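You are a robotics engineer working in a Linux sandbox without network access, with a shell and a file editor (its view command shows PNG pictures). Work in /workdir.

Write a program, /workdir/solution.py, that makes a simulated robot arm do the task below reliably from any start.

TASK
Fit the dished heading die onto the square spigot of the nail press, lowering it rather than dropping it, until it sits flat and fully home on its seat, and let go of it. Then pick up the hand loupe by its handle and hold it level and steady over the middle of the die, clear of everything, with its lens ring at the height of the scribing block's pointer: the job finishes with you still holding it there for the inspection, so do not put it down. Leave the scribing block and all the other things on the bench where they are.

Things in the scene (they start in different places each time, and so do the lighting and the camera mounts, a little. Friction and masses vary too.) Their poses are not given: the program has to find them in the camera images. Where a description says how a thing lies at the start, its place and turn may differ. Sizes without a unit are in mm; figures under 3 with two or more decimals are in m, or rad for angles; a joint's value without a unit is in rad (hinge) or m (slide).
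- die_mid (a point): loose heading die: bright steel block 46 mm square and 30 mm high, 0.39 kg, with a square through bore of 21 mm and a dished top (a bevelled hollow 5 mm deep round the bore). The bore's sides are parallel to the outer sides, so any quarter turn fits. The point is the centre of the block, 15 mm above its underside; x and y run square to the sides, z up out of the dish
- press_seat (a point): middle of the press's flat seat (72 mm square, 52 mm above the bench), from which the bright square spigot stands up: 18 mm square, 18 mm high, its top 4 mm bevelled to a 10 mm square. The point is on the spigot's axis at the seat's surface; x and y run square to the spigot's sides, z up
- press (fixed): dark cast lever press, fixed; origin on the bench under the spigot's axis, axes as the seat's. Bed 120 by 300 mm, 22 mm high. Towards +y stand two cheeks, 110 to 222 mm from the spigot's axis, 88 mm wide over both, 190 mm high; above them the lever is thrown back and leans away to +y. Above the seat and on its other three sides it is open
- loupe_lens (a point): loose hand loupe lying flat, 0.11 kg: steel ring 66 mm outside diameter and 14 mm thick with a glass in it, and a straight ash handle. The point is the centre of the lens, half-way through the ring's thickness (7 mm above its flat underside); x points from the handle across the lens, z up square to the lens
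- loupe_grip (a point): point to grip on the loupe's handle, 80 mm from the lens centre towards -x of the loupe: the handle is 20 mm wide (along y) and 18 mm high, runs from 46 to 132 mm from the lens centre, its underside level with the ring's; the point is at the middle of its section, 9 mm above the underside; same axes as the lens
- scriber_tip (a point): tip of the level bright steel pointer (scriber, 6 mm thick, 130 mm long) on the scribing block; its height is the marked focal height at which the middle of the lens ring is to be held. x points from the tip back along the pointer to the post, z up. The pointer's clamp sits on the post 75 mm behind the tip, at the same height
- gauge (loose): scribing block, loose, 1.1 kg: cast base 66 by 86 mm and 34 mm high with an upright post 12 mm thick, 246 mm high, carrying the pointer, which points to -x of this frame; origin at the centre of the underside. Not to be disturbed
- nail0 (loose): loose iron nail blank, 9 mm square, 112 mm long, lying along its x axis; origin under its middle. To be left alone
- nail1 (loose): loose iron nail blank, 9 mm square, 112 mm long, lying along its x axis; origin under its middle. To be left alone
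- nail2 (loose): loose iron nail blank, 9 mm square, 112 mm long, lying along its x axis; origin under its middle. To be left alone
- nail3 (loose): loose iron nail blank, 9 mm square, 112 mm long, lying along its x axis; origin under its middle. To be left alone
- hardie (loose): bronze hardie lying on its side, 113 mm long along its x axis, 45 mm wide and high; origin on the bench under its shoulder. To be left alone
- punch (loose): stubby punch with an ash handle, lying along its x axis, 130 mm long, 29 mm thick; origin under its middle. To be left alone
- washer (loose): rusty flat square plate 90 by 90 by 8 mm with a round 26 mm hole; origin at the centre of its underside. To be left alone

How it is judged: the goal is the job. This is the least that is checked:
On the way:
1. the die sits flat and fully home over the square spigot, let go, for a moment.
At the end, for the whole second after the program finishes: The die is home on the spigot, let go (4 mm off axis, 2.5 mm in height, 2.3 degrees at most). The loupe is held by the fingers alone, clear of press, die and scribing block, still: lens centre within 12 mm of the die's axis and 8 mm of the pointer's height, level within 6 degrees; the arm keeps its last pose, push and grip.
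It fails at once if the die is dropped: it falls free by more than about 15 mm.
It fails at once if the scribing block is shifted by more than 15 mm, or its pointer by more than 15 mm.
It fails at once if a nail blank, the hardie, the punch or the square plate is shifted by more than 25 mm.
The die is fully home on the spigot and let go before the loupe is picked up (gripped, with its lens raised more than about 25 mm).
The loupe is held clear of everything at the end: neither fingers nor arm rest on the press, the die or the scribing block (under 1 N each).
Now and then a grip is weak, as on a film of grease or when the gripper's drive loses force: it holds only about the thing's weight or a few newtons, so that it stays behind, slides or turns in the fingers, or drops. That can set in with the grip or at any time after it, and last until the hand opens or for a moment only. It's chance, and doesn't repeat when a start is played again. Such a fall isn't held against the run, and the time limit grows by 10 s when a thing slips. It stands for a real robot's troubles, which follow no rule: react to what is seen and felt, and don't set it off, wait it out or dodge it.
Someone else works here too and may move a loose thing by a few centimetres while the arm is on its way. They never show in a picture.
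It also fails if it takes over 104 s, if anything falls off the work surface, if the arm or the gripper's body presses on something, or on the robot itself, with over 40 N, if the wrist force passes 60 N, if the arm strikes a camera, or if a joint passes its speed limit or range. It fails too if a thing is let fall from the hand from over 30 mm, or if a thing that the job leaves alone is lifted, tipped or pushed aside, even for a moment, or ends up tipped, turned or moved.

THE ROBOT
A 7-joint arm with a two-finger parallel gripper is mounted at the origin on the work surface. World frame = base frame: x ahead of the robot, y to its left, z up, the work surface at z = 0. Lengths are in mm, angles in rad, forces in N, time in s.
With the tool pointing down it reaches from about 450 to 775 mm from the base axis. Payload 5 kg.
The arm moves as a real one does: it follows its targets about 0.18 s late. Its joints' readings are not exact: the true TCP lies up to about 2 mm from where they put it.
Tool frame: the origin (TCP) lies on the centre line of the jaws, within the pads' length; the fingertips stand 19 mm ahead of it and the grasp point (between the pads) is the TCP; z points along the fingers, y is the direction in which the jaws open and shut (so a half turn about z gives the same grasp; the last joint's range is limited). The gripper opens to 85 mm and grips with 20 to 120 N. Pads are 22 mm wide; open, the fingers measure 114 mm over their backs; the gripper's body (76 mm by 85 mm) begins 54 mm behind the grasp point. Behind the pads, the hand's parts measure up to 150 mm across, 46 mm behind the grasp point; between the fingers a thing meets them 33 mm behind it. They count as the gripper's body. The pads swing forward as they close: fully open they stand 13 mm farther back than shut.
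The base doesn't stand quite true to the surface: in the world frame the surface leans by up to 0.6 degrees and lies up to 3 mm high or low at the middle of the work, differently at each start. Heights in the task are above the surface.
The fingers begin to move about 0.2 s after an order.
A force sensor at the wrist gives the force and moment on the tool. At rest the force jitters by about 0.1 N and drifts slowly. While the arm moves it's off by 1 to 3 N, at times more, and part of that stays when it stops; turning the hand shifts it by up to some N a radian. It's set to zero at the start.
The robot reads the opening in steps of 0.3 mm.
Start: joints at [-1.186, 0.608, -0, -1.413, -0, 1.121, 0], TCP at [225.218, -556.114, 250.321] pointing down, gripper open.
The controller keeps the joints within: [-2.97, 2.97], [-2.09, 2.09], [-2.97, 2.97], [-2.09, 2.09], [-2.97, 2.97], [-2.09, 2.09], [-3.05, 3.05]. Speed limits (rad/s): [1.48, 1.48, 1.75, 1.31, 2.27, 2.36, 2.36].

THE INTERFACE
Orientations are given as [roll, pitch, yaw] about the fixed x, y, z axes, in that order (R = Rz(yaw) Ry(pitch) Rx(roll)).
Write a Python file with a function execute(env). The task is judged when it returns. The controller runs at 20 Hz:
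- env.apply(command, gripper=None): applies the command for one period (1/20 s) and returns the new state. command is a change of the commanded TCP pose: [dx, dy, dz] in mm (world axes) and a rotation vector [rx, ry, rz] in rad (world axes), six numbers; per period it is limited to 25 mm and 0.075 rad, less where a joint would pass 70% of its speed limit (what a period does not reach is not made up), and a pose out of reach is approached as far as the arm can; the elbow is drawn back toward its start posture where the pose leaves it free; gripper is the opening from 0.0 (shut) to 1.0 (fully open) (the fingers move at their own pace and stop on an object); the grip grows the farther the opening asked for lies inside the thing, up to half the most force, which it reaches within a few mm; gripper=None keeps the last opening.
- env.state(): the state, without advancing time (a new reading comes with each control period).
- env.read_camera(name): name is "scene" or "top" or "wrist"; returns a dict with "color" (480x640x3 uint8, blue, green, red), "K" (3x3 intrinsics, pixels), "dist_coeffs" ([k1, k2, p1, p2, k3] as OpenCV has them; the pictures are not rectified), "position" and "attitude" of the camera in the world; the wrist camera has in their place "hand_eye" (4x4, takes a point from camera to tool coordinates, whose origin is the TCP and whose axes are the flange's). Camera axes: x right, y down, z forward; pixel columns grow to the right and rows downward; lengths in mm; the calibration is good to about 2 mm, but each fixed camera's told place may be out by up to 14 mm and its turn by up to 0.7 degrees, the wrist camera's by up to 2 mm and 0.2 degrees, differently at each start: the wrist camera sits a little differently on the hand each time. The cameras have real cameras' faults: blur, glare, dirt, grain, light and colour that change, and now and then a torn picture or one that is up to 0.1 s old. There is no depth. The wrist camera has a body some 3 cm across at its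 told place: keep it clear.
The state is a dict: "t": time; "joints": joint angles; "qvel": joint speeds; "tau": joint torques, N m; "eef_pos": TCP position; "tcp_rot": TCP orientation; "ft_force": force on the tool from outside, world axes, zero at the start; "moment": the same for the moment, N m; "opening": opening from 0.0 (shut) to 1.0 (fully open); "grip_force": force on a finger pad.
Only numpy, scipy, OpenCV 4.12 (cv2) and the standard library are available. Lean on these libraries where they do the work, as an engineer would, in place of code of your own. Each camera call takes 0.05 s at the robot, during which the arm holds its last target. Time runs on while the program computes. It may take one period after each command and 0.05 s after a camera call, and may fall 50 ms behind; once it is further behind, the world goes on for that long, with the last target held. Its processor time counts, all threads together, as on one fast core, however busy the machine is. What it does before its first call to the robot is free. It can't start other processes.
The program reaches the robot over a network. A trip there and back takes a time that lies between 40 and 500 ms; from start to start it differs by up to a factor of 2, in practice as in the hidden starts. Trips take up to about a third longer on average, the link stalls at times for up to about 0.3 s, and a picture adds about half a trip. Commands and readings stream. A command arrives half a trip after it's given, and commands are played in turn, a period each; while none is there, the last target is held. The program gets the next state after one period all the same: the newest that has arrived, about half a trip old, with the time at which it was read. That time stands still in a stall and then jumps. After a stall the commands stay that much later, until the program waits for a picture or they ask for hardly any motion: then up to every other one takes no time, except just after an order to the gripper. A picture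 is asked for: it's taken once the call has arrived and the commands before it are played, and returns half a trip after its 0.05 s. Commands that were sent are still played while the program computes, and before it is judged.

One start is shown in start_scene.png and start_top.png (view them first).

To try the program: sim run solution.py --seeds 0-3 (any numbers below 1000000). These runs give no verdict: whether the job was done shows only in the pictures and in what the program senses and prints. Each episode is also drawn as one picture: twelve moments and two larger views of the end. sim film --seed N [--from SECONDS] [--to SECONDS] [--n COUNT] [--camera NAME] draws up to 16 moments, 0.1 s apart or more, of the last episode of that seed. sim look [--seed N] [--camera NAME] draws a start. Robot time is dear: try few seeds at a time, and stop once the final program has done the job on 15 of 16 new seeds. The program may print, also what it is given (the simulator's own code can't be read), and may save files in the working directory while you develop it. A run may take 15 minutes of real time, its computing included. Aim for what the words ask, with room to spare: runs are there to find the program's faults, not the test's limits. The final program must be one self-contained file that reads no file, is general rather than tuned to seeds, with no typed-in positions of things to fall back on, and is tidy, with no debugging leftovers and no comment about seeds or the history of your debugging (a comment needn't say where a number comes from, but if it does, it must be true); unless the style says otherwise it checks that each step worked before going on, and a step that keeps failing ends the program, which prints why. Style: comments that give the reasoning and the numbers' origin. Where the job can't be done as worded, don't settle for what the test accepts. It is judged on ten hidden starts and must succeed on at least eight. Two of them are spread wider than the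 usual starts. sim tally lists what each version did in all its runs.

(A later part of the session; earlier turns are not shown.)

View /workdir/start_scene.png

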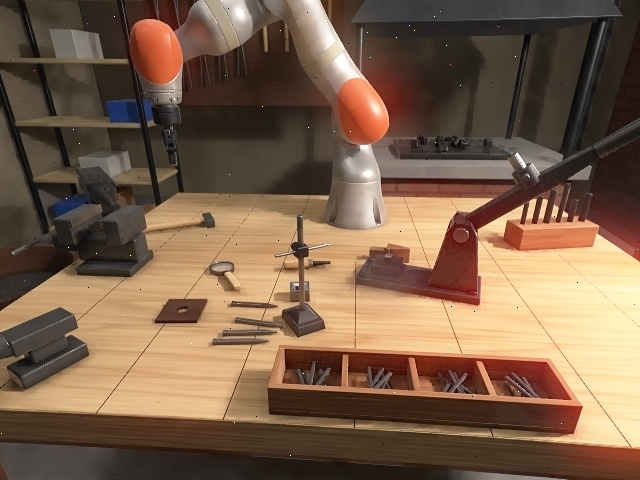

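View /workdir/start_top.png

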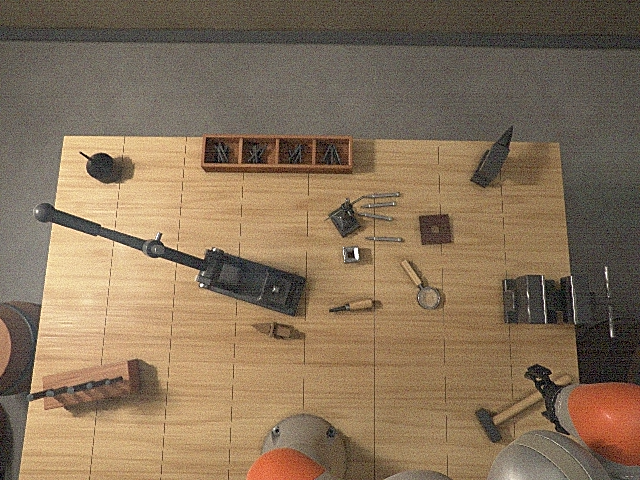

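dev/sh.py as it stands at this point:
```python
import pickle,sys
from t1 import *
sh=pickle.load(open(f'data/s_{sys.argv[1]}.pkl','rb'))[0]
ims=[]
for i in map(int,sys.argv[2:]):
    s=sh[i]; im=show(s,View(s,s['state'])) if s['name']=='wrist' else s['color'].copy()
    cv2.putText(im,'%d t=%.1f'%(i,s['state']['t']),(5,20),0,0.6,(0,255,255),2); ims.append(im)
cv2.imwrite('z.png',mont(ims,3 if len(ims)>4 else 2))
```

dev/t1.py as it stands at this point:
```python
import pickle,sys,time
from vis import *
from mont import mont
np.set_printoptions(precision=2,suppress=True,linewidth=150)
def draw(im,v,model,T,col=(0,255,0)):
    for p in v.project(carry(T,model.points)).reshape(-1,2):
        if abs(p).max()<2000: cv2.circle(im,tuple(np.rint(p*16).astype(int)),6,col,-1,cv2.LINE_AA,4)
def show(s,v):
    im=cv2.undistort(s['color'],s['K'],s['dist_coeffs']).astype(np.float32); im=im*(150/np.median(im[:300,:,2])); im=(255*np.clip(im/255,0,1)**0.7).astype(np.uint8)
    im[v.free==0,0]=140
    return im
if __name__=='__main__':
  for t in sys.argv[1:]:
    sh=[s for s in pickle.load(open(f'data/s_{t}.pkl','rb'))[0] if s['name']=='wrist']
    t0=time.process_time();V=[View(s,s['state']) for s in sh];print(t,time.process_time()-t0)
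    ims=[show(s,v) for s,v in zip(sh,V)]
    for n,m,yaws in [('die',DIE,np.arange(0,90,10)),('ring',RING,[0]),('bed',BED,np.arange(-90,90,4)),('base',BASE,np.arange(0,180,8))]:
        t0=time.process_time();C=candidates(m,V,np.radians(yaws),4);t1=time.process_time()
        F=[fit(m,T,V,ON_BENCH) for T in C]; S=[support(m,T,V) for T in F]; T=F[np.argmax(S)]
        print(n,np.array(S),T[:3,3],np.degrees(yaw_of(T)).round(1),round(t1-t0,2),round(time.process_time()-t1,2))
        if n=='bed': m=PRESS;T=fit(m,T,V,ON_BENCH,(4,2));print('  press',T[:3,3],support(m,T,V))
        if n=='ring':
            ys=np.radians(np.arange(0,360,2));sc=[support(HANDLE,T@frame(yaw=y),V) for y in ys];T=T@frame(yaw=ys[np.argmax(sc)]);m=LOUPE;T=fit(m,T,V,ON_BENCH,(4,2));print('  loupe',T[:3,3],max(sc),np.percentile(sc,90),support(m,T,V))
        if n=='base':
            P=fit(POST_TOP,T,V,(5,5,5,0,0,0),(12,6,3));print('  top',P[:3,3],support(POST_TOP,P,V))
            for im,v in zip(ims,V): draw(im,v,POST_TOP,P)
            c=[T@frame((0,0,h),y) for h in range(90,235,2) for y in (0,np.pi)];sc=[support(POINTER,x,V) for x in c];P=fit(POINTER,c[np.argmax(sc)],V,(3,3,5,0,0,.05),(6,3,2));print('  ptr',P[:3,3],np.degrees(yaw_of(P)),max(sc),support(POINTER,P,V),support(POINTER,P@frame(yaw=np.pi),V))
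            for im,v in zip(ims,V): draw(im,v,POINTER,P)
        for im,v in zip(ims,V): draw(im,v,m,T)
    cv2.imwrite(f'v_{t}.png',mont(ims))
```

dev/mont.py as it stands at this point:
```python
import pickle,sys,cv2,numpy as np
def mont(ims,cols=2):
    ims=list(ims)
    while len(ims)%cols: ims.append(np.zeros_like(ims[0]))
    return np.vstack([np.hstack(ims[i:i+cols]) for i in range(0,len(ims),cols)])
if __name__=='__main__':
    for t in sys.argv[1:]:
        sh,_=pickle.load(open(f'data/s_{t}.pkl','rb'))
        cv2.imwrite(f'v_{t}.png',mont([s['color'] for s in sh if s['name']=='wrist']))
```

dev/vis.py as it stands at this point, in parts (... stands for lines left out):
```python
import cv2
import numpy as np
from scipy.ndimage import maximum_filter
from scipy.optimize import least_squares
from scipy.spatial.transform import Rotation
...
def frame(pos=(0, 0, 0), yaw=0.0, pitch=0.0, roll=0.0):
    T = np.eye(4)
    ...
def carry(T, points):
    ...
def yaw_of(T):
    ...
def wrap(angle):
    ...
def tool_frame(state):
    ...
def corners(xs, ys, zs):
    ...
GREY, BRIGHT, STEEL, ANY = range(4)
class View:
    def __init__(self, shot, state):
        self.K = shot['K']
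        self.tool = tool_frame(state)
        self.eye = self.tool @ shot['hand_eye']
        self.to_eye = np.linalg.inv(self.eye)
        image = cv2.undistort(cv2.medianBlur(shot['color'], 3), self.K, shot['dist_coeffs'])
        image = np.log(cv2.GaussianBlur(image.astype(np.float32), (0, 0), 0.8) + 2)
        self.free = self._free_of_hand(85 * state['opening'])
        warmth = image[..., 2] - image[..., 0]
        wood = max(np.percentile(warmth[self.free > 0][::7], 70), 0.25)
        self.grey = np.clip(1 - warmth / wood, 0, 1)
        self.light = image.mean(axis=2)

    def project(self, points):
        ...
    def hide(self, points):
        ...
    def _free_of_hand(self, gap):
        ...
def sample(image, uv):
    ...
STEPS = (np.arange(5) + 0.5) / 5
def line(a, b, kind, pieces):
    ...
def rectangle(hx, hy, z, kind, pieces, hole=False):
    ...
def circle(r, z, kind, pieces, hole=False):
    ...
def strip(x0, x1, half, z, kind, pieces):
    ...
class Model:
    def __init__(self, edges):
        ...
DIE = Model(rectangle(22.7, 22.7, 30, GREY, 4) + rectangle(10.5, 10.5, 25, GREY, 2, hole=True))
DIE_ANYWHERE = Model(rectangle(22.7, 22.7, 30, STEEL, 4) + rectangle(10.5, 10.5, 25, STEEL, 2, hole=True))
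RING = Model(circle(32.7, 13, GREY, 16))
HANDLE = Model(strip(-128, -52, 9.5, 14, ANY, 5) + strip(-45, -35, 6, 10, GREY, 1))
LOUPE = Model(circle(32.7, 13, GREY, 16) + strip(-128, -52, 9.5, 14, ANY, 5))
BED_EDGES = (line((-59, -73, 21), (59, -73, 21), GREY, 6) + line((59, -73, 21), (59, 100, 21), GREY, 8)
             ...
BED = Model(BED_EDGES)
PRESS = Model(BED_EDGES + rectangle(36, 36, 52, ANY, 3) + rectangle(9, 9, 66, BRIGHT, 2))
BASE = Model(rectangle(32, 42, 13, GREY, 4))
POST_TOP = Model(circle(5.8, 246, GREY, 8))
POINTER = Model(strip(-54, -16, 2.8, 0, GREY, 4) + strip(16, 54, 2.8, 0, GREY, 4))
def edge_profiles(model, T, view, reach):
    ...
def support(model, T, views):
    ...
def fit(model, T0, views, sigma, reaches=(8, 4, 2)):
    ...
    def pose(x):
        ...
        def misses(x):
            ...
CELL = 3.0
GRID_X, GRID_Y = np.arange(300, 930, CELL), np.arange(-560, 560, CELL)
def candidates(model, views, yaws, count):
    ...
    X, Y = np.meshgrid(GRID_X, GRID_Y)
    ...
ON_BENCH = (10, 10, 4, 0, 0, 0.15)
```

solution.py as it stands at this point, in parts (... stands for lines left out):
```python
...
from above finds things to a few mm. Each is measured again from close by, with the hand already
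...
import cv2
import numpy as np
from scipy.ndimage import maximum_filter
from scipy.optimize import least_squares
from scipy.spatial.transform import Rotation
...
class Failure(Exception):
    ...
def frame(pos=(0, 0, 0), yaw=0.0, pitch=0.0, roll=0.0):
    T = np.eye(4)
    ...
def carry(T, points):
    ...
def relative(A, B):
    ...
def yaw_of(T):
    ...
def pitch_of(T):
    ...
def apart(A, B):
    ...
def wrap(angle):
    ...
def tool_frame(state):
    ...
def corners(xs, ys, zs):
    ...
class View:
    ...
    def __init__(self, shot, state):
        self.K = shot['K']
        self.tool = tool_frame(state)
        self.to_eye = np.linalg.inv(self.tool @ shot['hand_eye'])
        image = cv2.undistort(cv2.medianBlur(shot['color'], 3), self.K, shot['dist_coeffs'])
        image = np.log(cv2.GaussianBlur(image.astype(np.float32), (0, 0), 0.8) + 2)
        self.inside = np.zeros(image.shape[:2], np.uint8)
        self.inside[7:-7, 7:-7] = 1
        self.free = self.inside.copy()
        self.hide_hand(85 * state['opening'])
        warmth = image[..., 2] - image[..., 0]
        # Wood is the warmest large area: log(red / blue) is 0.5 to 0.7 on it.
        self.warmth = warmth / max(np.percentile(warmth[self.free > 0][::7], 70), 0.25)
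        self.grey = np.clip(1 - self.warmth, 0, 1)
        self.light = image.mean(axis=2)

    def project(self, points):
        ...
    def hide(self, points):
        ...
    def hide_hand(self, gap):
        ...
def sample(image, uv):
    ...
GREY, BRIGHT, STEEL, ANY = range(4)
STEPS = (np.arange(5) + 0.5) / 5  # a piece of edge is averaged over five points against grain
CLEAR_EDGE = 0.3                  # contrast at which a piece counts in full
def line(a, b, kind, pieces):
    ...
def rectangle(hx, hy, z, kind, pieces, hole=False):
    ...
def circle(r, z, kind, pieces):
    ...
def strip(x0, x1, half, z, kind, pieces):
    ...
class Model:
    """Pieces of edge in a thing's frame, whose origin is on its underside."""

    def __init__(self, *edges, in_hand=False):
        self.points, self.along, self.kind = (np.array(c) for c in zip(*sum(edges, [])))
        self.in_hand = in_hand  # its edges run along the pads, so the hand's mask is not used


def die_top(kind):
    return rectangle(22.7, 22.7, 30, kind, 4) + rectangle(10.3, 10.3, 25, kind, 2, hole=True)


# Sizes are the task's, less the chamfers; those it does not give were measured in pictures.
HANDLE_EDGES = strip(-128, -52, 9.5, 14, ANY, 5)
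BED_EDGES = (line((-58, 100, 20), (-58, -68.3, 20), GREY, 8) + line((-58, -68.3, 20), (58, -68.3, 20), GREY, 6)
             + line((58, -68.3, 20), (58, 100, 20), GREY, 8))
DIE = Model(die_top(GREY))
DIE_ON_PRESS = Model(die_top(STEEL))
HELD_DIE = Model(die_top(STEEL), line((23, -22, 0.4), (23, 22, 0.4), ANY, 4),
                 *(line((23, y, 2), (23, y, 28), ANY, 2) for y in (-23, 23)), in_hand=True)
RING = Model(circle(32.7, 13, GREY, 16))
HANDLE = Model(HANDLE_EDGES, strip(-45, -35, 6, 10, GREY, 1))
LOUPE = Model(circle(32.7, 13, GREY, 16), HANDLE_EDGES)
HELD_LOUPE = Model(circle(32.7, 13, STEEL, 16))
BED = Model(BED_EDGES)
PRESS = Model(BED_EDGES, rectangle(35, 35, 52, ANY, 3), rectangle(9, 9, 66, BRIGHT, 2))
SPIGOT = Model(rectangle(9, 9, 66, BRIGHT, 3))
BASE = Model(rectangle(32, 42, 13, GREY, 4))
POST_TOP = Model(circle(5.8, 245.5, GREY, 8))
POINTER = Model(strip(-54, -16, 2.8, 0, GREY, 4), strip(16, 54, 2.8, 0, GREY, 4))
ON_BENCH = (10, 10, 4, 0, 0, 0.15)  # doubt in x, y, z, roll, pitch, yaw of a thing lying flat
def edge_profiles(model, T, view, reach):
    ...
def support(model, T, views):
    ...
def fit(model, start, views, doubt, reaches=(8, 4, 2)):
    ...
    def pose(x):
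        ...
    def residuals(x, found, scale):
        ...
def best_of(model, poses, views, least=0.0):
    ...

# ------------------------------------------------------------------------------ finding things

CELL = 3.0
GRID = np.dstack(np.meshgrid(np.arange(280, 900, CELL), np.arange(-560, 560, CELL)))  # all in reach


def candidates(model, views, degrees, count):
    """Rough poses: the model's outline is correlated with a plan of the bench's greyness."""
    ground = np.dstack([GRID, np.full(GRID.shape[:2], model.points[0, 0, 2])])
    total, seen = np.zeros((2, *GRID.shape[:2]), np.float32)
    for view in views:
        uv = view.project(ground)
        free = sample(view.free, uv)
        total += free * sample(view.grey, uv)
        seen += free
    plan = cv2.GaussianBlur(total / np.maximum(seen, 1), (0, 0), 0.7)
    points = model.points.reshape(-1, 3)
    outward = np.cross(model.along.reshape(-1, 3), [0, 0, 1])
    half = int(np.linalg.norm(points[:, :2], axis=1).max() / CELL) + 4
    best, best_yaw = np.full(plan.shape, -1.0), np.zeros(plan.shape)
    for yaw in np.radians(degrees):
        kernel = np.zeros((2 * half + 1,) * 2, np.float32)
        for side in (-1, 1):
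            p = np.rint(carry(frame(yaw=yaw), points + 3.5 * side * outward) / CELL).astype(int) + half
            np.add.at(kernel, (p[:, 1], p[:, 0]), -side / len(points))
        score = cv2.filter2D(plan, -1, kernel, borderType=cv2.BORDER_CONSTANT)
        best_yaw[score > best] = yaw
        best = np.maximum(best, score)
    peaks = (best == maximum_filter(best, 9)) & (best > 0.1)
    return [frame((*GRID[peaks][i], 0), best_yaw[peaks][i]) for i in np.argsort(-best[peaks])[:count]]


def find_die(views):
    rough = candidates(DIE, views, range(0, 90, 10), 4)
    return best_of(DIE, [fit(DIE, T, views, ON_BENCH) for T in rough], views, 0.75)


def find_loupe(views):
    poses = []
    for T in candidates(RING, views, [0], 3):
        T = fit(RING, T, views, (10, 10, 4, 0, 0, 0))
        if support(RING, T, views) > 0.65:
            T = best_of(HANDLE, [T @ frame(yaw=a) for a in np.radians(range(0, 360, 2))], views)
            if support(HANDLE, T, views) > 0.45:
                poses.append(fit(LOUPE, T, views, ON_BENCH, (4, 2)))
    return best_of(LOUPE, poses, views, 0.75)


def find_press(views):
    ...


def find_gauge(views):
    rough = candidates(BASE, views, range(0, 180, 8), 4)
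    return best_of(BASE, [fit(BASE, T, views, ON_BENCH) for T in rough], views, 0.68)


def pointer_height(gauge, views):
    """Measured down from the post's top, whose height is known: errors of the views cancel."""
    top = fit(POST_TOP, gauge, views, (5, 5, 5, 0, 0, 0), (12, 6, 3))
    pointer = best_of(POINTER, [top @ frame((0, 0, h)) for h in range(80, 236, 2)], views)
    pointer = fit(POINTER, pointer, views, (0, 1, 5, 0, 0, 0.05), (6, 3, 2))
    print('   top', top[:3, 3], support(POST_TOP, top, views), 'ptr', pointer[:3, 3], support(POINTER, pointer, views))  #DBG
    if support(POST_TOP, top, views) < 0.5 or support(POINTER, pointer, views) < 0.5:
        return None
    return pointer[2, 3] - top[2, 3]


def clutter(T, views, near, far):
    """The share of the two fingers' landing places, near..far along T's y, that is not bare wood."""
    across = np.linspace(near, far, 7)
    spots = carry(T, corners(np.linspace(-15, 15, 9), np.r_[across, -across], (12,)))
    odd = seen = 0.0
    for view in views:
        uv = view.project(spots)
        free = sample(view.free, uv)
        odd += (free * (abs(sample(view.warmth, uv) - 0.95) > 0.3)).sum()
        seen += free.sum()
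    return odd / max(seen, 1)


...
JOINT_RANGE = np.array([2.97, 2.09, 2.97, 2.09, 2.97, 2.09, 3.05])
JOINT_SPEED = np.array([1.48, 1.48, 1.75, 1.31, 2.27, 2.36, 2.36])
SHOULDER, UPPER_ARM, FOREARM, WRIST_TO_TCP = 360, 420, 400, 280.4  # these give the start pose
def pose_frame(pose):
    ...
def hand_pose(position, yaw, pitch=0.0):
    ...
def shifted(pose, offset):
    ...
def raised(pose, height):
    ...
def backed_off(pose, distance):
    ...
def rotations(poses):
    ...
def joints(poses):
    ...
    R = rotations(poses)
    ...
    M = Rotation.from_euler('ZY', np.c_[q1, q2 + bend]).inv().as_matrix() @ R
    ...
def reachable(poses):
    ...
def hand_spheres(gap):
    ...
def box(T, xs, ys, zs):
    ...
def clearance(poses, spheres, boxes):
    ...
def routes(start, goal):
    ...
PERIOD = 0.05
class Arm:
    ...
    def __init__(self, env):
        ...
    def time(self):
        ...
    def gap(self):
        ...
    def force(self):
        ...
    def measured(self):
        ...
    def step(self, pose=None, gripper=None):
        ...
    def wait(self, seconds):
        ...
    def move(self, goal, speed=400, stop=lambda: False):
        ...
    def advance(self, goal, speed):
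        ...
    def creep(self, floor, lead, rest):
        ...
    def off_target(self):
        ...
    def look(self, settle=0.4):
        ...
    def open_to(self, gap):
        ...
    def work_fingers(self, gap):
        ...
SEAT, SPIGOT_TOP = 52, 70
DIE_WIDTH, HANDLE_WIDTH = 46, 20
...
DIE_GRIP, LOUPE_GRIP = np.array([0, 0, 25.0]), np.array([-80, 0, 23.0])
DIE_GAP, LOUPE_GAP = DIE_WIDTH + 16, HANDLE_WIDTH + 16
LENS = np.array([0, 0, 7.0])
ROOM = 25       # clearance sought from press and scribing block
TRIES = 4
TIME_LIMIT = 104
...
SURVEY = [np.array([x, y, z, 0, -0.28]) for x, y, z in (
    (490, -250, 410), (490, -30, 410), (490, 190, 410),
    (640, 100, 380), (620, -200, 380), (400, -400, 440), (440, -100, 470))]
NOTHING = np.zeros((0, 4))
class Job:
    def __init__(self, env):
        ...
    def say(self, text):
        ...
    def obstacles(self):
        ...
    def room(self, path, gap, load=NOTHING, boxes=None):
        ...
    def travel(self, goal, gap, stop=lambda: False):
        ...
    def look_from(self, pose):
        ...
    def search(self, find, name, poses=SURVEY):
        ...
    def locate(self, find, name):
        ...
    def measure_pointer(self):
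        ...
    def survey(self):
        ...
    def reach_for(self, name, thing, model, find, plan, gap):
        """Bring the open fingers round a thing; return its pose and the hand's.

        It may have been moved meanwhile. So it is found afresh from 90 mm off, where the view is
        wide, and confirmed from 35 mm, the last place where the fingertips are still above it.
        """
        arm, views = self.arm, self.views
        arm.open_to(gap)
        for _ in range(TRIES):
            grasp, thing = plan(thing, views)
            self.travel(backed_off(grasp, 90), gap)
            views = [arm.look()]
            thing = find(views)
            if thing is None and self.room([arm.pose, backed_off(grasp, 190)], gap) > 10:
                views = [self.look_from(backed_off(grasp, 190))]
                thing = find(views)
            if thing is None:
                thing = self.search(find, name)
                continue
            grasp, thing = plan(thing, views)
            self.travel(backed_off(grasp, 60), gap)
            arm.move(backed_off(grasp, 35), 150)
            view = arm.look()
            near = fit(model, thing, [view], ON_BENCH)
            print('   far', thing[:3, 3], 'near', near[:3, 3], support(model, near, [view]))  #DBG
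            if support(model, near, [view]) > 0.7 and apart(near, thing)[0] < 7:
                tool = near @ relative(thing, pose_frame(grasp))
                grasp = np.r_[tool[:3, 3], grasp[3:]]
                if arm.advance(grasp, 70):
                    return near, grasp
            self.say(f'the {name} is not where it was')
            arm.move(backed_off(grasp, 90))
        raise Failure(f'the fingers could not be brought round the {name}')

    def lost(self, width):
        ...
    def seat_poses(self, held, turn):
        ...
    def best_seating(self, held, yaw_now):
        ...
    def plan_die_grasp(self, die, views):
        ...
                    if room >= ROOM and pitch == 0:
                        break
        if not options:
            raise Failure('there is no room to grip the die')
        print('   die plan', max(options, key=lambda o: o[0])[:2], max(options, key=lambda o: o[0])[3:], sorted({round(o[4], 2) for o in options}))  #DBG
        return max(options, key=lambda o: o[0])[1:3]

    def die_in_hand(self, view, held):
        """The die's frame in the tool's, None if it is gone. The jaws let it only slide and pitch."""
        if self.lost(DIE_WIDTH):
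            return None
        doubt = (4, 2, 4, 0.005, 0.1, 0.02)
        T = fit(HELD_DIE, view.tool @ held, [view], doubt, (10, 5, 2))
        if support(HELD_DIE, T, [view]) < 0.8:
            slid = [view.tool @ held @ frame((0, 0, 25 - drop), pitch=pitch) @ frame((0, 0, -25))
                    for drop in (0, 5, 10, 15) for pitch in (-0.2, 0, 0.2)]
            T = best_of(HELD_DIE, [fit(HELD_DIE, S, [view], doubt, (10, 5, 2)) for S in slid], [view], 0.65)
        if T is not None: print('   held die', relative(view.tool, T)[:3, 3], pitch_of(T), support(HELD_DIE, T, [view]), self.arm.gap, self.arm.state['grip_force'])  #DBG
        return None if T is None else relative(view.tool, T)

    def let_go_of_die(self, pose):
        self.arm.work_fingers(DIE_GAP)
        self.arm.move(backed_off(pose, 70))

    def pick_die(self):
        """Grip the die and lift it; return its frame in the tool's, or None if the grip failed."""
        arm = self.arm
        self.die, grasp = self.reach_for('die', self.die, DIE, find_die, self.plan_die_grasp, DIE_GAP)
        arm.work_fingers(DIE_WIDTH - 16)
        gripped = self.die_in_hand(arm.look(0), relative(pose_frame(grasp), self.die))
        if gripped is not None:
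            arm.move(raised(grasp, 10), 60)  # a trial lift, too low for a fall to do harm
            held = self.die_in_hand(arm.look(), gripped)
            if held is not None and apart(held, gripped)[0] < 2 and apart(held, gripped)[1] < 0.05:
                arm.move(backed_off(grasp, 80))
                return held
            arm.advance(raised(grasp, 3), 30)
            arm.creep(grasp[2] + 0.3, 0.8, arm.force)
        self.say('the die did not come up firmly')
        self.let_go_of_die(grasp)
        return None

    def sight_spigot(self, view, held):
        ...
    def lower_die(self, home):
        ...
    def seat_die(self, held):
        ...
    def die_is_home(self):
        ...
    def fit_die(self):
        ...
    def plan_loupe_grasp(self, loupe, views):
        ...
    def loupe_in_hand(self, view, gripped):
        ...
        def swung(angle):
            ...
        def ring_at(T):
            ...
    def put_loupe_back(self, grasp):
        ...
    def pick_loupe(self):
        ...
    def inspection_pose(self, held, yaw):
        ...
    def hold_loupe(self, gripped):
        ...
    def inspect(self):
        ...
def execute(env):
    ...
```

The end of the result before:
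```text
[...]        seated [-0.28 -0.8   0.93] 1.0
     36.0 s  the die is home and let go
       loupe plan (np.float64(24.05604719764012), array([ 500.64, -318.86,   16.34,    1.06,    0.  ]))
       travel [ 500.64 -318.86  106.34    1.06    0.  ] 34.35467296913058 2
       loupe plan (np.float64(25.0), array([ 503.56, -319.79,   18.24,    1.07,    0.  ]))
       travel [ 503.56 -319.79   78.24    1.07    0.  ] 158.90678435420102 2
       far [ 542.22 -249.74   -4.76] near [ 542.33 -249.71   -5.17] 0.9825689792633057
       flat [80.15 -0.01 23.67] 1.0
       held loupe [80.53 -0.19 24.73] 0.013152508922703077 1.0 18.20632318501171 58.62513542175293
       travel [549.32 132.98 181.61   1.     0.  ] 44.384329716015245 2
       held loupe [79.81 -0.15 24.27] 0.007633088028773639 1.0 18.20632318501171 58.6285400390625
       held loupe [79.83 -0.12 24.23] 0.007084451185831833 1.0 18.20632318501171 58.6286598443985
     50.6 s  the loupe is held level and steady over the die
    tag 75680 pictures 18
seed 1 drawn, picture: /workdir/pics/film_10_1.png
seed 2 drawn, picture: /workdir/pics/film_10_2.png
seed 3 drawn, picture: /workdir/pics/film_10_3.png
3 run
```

```bash
cd /workdir; sed -i 's/^from vis import \*/import sys; sys.path.insert(0,"\/workdir")\nfrom solution import */' dev/t1.py; python3 dev/sh.py 75594 5 6 7 8; cp z.png z2.png;  python3 dev/sh.py 75683 6 7 8 9 10 15
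```

View /workdir/z2.png

View /workdir/z.png

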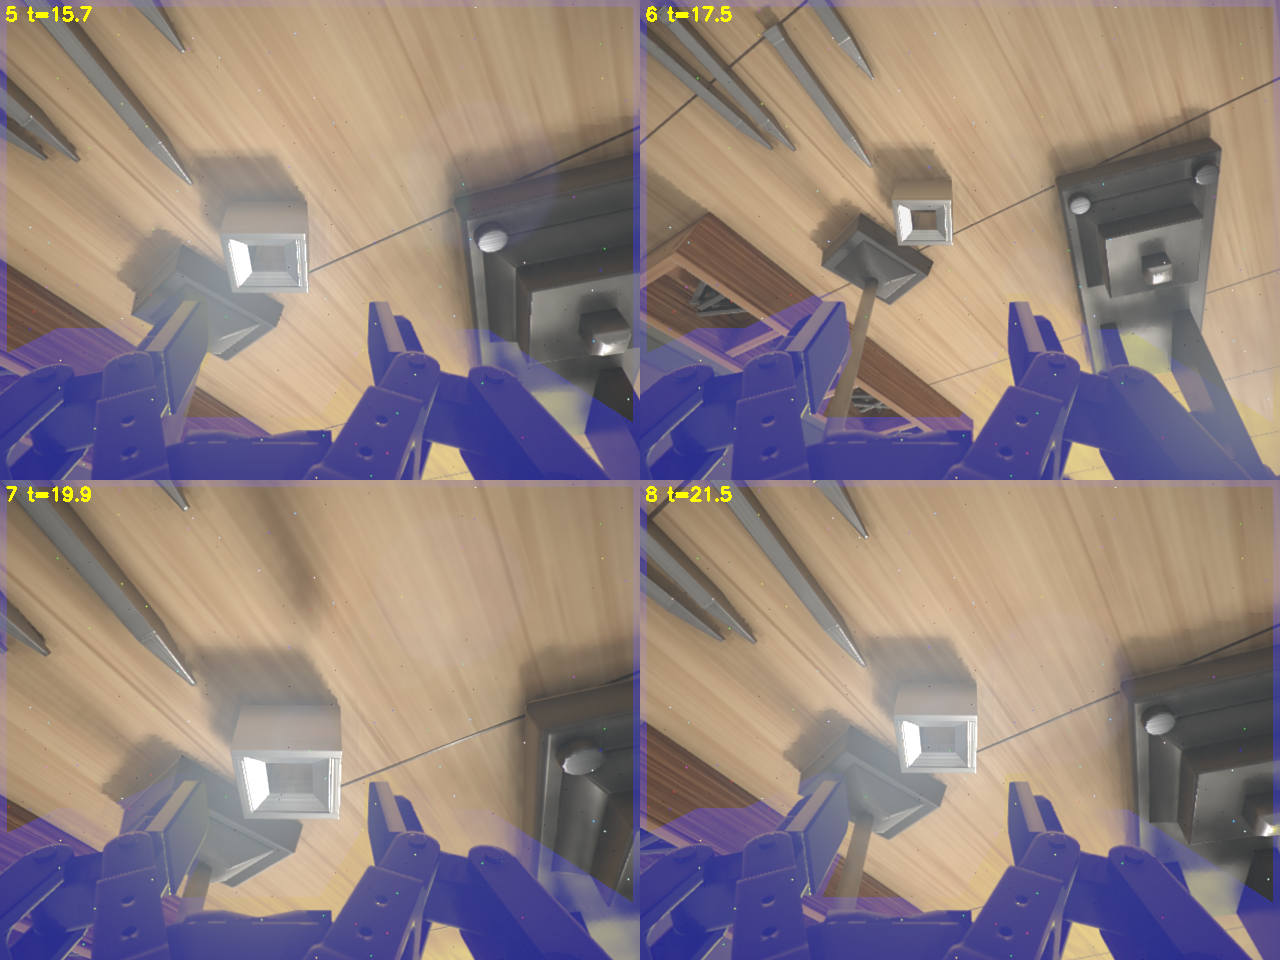

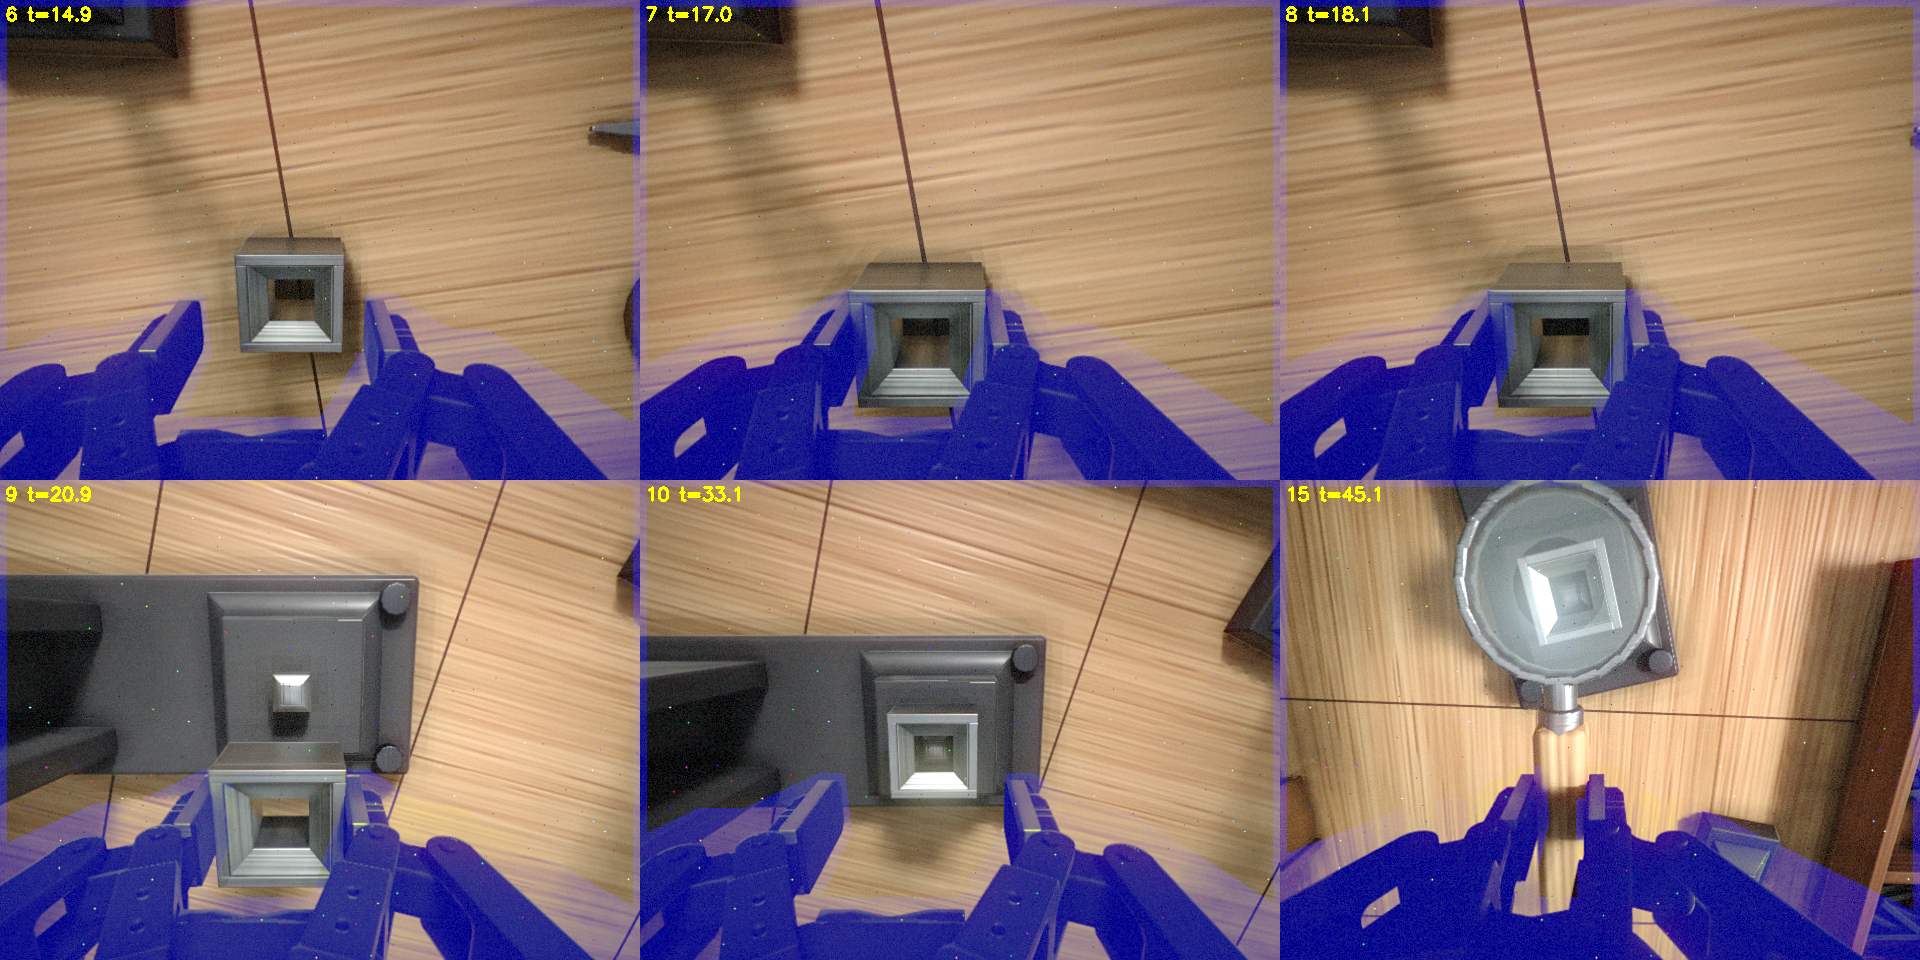

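```bash
cd /workdir; cat > dev/e.py <<'E'
from t1 import *
def ov(tag,i,model,Tf,r=110,o=640,grey=False):
    s=pickle.load(open(f'data/s_{tag}.pkl','rb'))[0][i];v=View(s,s['state']);T=Tf(v)
    im=cv2.undistort(s['color'],s['K'],s['dist_coeffs']).astype(np.float32); im=im*(150/np.median(im[:300,:,2])); im=(255*np.clip(im/255,0,1)**0.7).astype(np.uint8)
    if grey: im=cv2.cvtColor((v.grey*255).astype(np.uint8),cv2.COLOR_GRAY2BGR)
    uv=v.project(carry(T,model.points)).reshape(-1,2);c=np.rint(uv.mean(0));k=o/(2*r)
    im=cv2.warpAffine(im,np.array([[k,0,o/2-k*c[0]],[0,k,o/2-k*c[1]]]),(o,o),flags=cv2.INTER_CUBIC)
    for p in (uv-c)*k+o/2: cv2.circle(im,tuple(np.rint(p).astype(int)),1,(0,0,255),-1)
    return im
if __name__=='__main__':
  nom=lambda y:lambda v:v.tool@frame((0,y,25),roll=np.pi)
  f=lambda y:lambda v:fit(HELD_DIE,nom(y)(v),[v],(4,2,4,.005,.1,.02),(10,5,2))
  d2=lambda v:fit(DIE_ON_PRESS,frame((666.5,-39.7,0),-2.13),[v],ON_BENCH)
  cv2.imwrite('z.png',mont([ov(75683,7,HELD_DIE,nom(-1.2),90),ov(75683,7,HELD_DIE,f(-1.2),90),ov(75680,7,HELD_DIE,nom(.2),90),ov(75680,7,HELD_DIE,f(.2),90),ov(75594,7,DIE,d2,90),ov(75594,7,DIE,d2,90,grey=True)],3))
E
python3 dev/e.py
```

View /workdir/z.png

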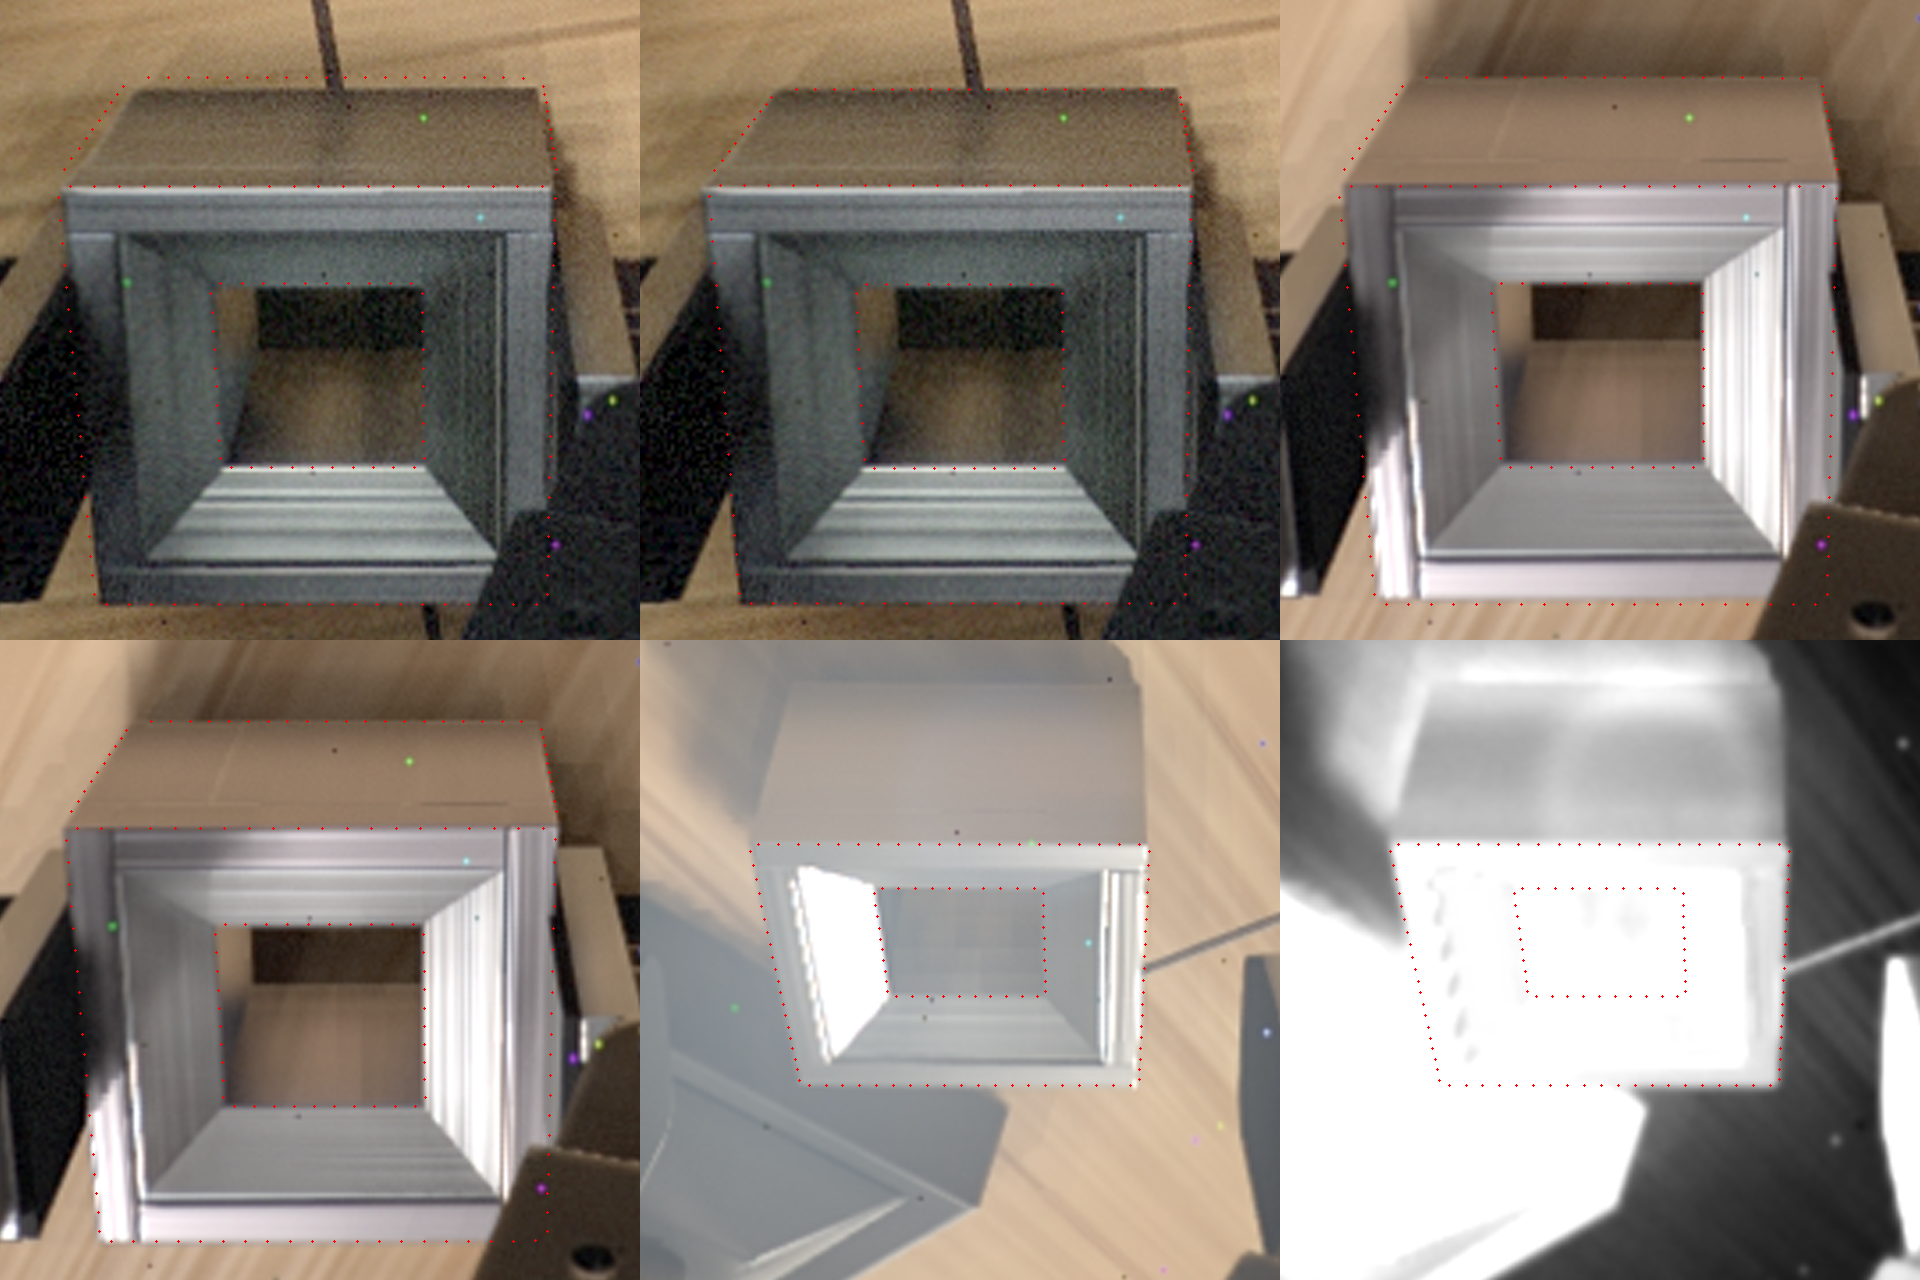

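```bash
cd /workdir; python3 - <<'E'
s=open('solution.py').read()
def R(a,b,n=1):
    global s
    assert s.count(a)>=1,a
    s=s.replace(a,b)
R('''def die_top(kind):
    return rectangle(22.7, 22.7, 30, kind, 4) + rectangle(10.3, 10.3, 25, kind, 2, hole=True)


''','')
R('''DIE = Model(die_top(GREY))
DIE_ON_PRESS = Model(die_top(STEEL))
HELD_DIE = Model(die_top(STEEL), line((23, -22, 0.4), (23, 22, 0.4), ANY, 4),
                 *(line((23, y, 2), (23, y, 28), ANY, 2) for y in (-23, 23)), in_hand=True)
RING = Model(circle(32.7, 13, GREY, 16))
''','''BORE_EDGES = rectangle(10.3, 10.3, 25, STEEL, 2, hole=True)
DIE = Model(rectangle(22.9, 22.9, 30, STEEL, 4), BORE_EDGES)
# In the hand the pads hide a sliver of two sides, and the face towards the camera shows.
HELD_DIE = Model(rectangle(22.7, 22.4, 30, STEEL, 4), BORE_EDGES, line((22.7, -22, 0.7), (22.7, 22, 0.7), ANY, 4),
                 *(line((22.7, y, 2), (22.7, y, 28), ANY, 2) for y in (-22.7, 22.7)), in_hand=True)
RING = Model(circle(32.7, 13, GREY, 16))
''')
R("DIE_ON_PRESS","DIE")
R("(-58, 100, 20), (-58, -68.3, 20), GREY, 8) + line((-58, -68.3, 20), (58, -68.3, 20), GREY, 6)\n             + line((58, -68.3, 20), (58, 100, 20)","(-58, 100, 21), (-58, -68.3, 21), GREY, 8) + line((-58, -68.3, 21), (58, -68.3, 21), GREY, 6)\n             + line((58, -68.3, 21), (58, 100, 21)")
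open('solution.py','w').write(s)
E
cat > dev/f.py <<'E'
from t1 import *
def LV(t): return [View(s,s['state']) for s in pickle.load(open(f'data/s_{t}.pkl','rb'))[0] if s['name']=='wrist']
def rel(v,T):
    M=np.linalg.inv(v.tool)@T; return np.r_[M[:3,3],np.degrees(Rotation.from_matrix(M[:3,:3]@np.diag([1,-1,-1])).as_euler('xyz'))]
if __name__=='__main__':
  for t in (75683,75680,75594):
    V=LV(t)
    for vs in ([0,1,2,3,4],[0],[1],[2],[5],[6],[7]):
        v=[V[i] for i in vs];F=[fit(DIE,T,v,ON_BENCH) for T in candidates(DIE,v,range(0,90,10),5)];S=np.array([support(DIE,T,v) for T in F])
        print(t,vs,S,F[np.argmax(S)][:3,3])
    if t!=75594:
      for i in (7,8,9):
        v=V[i];print(i,[rel(v,fit(HELD_DIE,v.tool@frame((0,0,25),roll=np.pi),[v],(4,2,4,0,p,.02),(10,5,2))) for p in (0,.1)])
E
python3 dev/f.py
```

```text
75683 [0, 1, 2, 3, 4] [1.   0.75 0.63 0.54 0.63] [601.02   9.55  -0.71]
75683 [0] [1.   0.65 0.59 0.61 0.52] [604.61   8.52   1.03]
75683 [1] [1.   0.59 0.76 0.72 0.48] [601.02   8.62   0.84]
75683 [2] [1.   0.64 0.52 0.71 0.67] [597.26  10.43   0.77]
75683 [5] [1.   0.59 0.6  0.32 0.52] [600.81   7.66  -1.09]
75683 [6] [1.   0.47 0.57 0.   0.57] [600.96   7.48  -1.33]
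75683 [7] [1.   0.   0.   0.   0.39] [601.77   8.25  -0.44]
7 [array([-1.62, -1.17, 27.03, -0.  ,  0.  ,  0.03]), array([-1.85, -1.18, 26.83, -0.  , -1.69,  0.07])]
8 [array([-1.75, -1.17, 27.22, -0.  ,  0.  , -0.01]), array([-2.04, -1.2 , 27.06, -0.  , -1.83,  0.  ])]
9 [array([-0.98, -1.3 , 26.4 , -0.  ,  0.  ,  0.34]), array([-1.17, -1.27, 26.34, -0.  , -0.98,  0.04])]
75680 [0, 1, 2, 3, 4] [1.   0.64 0.24 0.41 0.73] [ 519.74 -152.78   -7.91]
75680 [0] [1.   0.5  0.71 0.52 0.41] [ 522.79 -153.97    1.08]
75680 [1] [1.   0.56 0.74 0.56 0.  ] [ 519.63 -151.18    0.71]
75680 [2] [1.   0.53 0.52 0.52 0.6 ] [ 516.62 -149.53   -1.59]
75680 [5] [1.   0.53 0.   0.31 0.38] [ 508.71 -132.79   -4.19]
75680 [6] [1.   0.37 0.44 0.41 0.31] [ 507.19 -135.7    -5.09]
75680 [7] [1.   0.   0.   0.37 0.33] [ 507.17 -135.79   -5.02]
7 [array([ 0.06,  0.38, 25.71, -0.  ,  0.  ,  0.09]), array([ 0.33,  0.39, 25.6 , -0.  ,  0.61,  0.06])]
8 [array([ 0.06,  0.38, 25.76, -0.  ,  0.  ,  0.04]), array([ 0.51,  0.43, 25.49, -0.  ,  0.74, -0.01])]
9 [array([-0.14,  0.31, 25.95, -0.  ,  0.  ,  0.02]), array([ 0.08,  0.32, 25.81, -0.  ,  0.26,  0.04])]
75594 [0, 1, 2, 3, 4] [0.62 0.99 0.65 0.39 0.72] [653.14 -28.38  -0.97]
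75594 [0] [1.   0.39 0.6  0.52 0.5 ] [655.81 -29.81   1.68]
75594 [1] [1.   0.63 0.54 0.43 0.28] [651.5  -29.39   1.93]
75594 [2] [1.   0.57 0.5  0.66 0.5 ] [648.45 -27.72   0.25]
75594 [5] [0.32 0.   0.23 0.35 0.43] [ 681.47 -146.8    -4.4 ]
75594 [6] [1.   0.54 0.73 0.54 0.36] [666.13 -39.25   0.92]
75594 [7] [0.39 0.42 0.24 0.32 0.34] [ 681.57 -144.31   -7.17]
```

```bash
cd /workdir; python3 - <<'E'
s=open('solution.py').read()
def R(a,b):
    global s
    assert s.count(a)>=1,a
    s=s.replace(a,b)
def B(a,b,new):
    global s
    i=s.index(a);j=s.index(b,i);s=s[:i]+new+s[j:]
R("rectangle(22.9, 22.9","rectangle(22.8, 22.8")
R("self.to_eye = np.linalg.inv(self.tool @ shot['hand_eye'])","self.eye = self.tool @ shot['hand_eye']\n        self.to_eye = np.linalg.inv(self.eye)")
R('''def candidates(model, views, degrees, count):
    """Rough poses: the model's outline is correlated with a plan of the bench's greyness."""''','''def candidates(model, views, degrees, count, channel='grey'):
    """Rough poses: the model's outline is correlated with a plan of the bench made from the views."""''')
R("total += free * sample(view.grey, uv)","image = getattr(view, channel)\n        total += free * (sample(image, uv) - np.median(image[:300:8, ::8]))")
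B("def find_die","def find_loupe",'''def find_die(views):
    """Glare can wash the colour out, hence the second search. True matches score near 1, others below 0.8."""
    for channel in ('grey', 'light'):
        rough = candidates(DIE, views, range(0, 90, 10), 5, channel)
        die = best_of(DIE, [fit(DIE, T, views, ON_BENCH) for T in rough], views, 0.84)
        if die is not None:
            return fit(DIE, die, views, ON_BENCH, (3, 2))
    return None


''')
B("def pointer_height","def clutter",'''def triangulate(model, T, z, views, doubt):
    """By how much a feature at height z in frame T really lies higher, from two views apart along T's y.

    Each view is fitted on its own, so that they need not agree along x. None if it is not seen.
    """
    rays = []
    for view in views:
        seen = fit(model, T, [view], doubt, (12, 6, 3))
        print('   tri', relative(T, seen)[:2, 3], support(model, seen, [view]))  #DBG
        if support(model, seen, [view]) < 0.55:
            return None
        y, eye = relative(T, seen)[1, 3], relative(T, view.eye)[:3, 3]
        rays.append((y, (eye[1] - y) / (eye[2] - z)))
    (y0, slope0), (y1, slope1) = rays
    return (y1 - y0) / (slope0 - slope1)


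def pointer_height(gauge, views):
    """Measured down from the post's top, whose height is known, so the views' errors cancel."""
    top = fit(POST_TOP, gauge, views, (5, 5, 0, 0, 0, 0), (14, 8))
    top_error = triangulate(POST_TOP, top, 245.5, views, (5, 5, 0, 0, 0, 0))
    guesses = [top @ frame((0, y, h)) for h in range(80, 236, 2) for y in (-2, 0, 2)]
    pointer = best_of(POINTER, guesses, views)
    pointer_error = triangulate(POINTER, pointer, 0, views, (0, 3, 0, 0, 0, 0.05))
    print('   top', top[:3, 3], top_error, 'ptr', pointer[:3, 3], pointer_error)  #DBG
    if top_error is None or pointer_error is None or abs(top_error) > 12:
        return None
    return pointer[2, 3] + pointer_error - top[2, 3] - top_error


''')
R('''            near = fit(model, thing, [view], ON_BENCH)
''','''            near = fit(model, thing, [view], ON_BENCH, (12, 6, 3, 2))
''')
R("> 0.7 and apart(near, thing)[0] < 7","> 0.75 and apart(near, thing)[0] < 10")
R('''            grasp, thing = plan(thing, views)
            self.travel(backed_off(grasp, 60), gap)
''','''            before = grasp
            grasp, thing = plan(thing, views)
            if abs(grasp[3] - before[3]) > 1:
                continue  # a large turn of the hand shifts what it sees by some mm: look again
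            self.travel(backed_off(grasp, 60), gap)
''')
R('''        arm.open_to(gap)
        for _ in range(TRIES):''','''        arm.open_to(gap)
        for _ in range(TRIES + 1):''')
B("    def die_in_hand","    def let_go_of_die",'''    def die_in_hand(self, view, held):
        """The die's frame in the tool's, None if it is gone. The jaws let it only slide and pitch.

        One picture tells the pitch only to about 0.03, so a smaller change is not believed.
        """
        if self.lost(DIE_WIDTH):
            return None

        def fits(T, pitch_doubt):
            return fit(HELD_DIE, T, [view], (4, 2, 4, 0, pitch_doubt, 0.02), (10, 5, 2))

        expected = view.tool @ held
        T = fits(expected, 0.1)
        if support(HELD_DIE, T, [view]) < 0.8:
            slid = [frame((0, 0, -drop)) @ expected @ frame(DIE_GRIP, pitch=pitch) @ frame(-DIE_GRIP)
                    for drop in (0, 5, 10, 15) for pitch in (-0.2, 0, 0.2)]
            T = best_of(HELD_DIE, [fits(S, 0.1) for S in slid], [view], 0.6)
        if T is None:
            return None
        print('   held die raw', relative(view.tool, T)[:3, 3], pitch_of(T), support(HELD_DIE, T, [view]), self.arm.gap, self.arm.state['grip_force'])  #DBG
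        if apart(T, expected)[1] < 0.06:
            expected[:3, 3] = T[:3, 3]
            T = fits(expected, 0)
        print('   held die', relative(view.tool, T)[:3, 3])  #DBG
        return relative(view.tool, T)

''')
R("apart(held, gripped)[0] < 2 and apart(held, gripped)[1] < 0.05","apart(held, gripped)[0] < 2.5")
open('solution.py','w').write(s)
E
cat > dev/g.py <<'E'
from f import *
for t in (75683,75680,75594):
    V=LV(t); g=find_gauge(V[:3]); g=fit(BASE,g,V[:5],ON_BENCH,(4,2)); print(t,pointer_height(g,V[3:5]))
    for i in (5,6,7): d=find_die([V[i]]); print(None if d is None else d[:3,3])
E
python3 dev/g.py
```

```text
   tri [ 0.18 -0.69] 1.0
   tri [-2.31  4.72] 1.0
   tri [ 0.   -0.79] 0.9486857652664185
   tri [ 0.   -0.17] 1.0
   top [749.76  79.2    2.2 ] -6.457540710343043 ptr [749.4   77.23 156.2 ] -1.0207993834392775
75683 159.4367413269037
[601.06   7.58  -0.36]
[601.27   7.39  -0.79]
[602.09   8.1    0.08]
   tri [-0.85  0.25] 1.0
   tri [ 1.55 -0.47] 0.5565620064735413
   tri [ 0.   -1.14] 1.0
   tri [0.   0.27] 0.9191702604293823
   top [673.44 -58.6   -1.44] -1.0143270203551444 ptr [675.44 -58.64 158.56] 2.6662043897245953
75680 163.6805314100797
[ 508.9  -132.78   -3.71]
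[ 507.27 -135.94   -4.56]
[ 507.2  -135.88   -4.85]
   tri [-1.62  0.34] 1.0
   tri [ 1.31 -0.19] 1.0
   tri [ 0.   -1.32] 0.9126028418540955
   tri [-0.   -1.24] 0.8850692510604858
   top [745.91 -12.74  -3.67] -0.6391856329918502 ptr [745.42 -10.8  188.33] 0.11880298926125744
75594 192.75798862225318
None
[665.5  -39.96   2.14]
[667.47 -38.31  -1.25]
```

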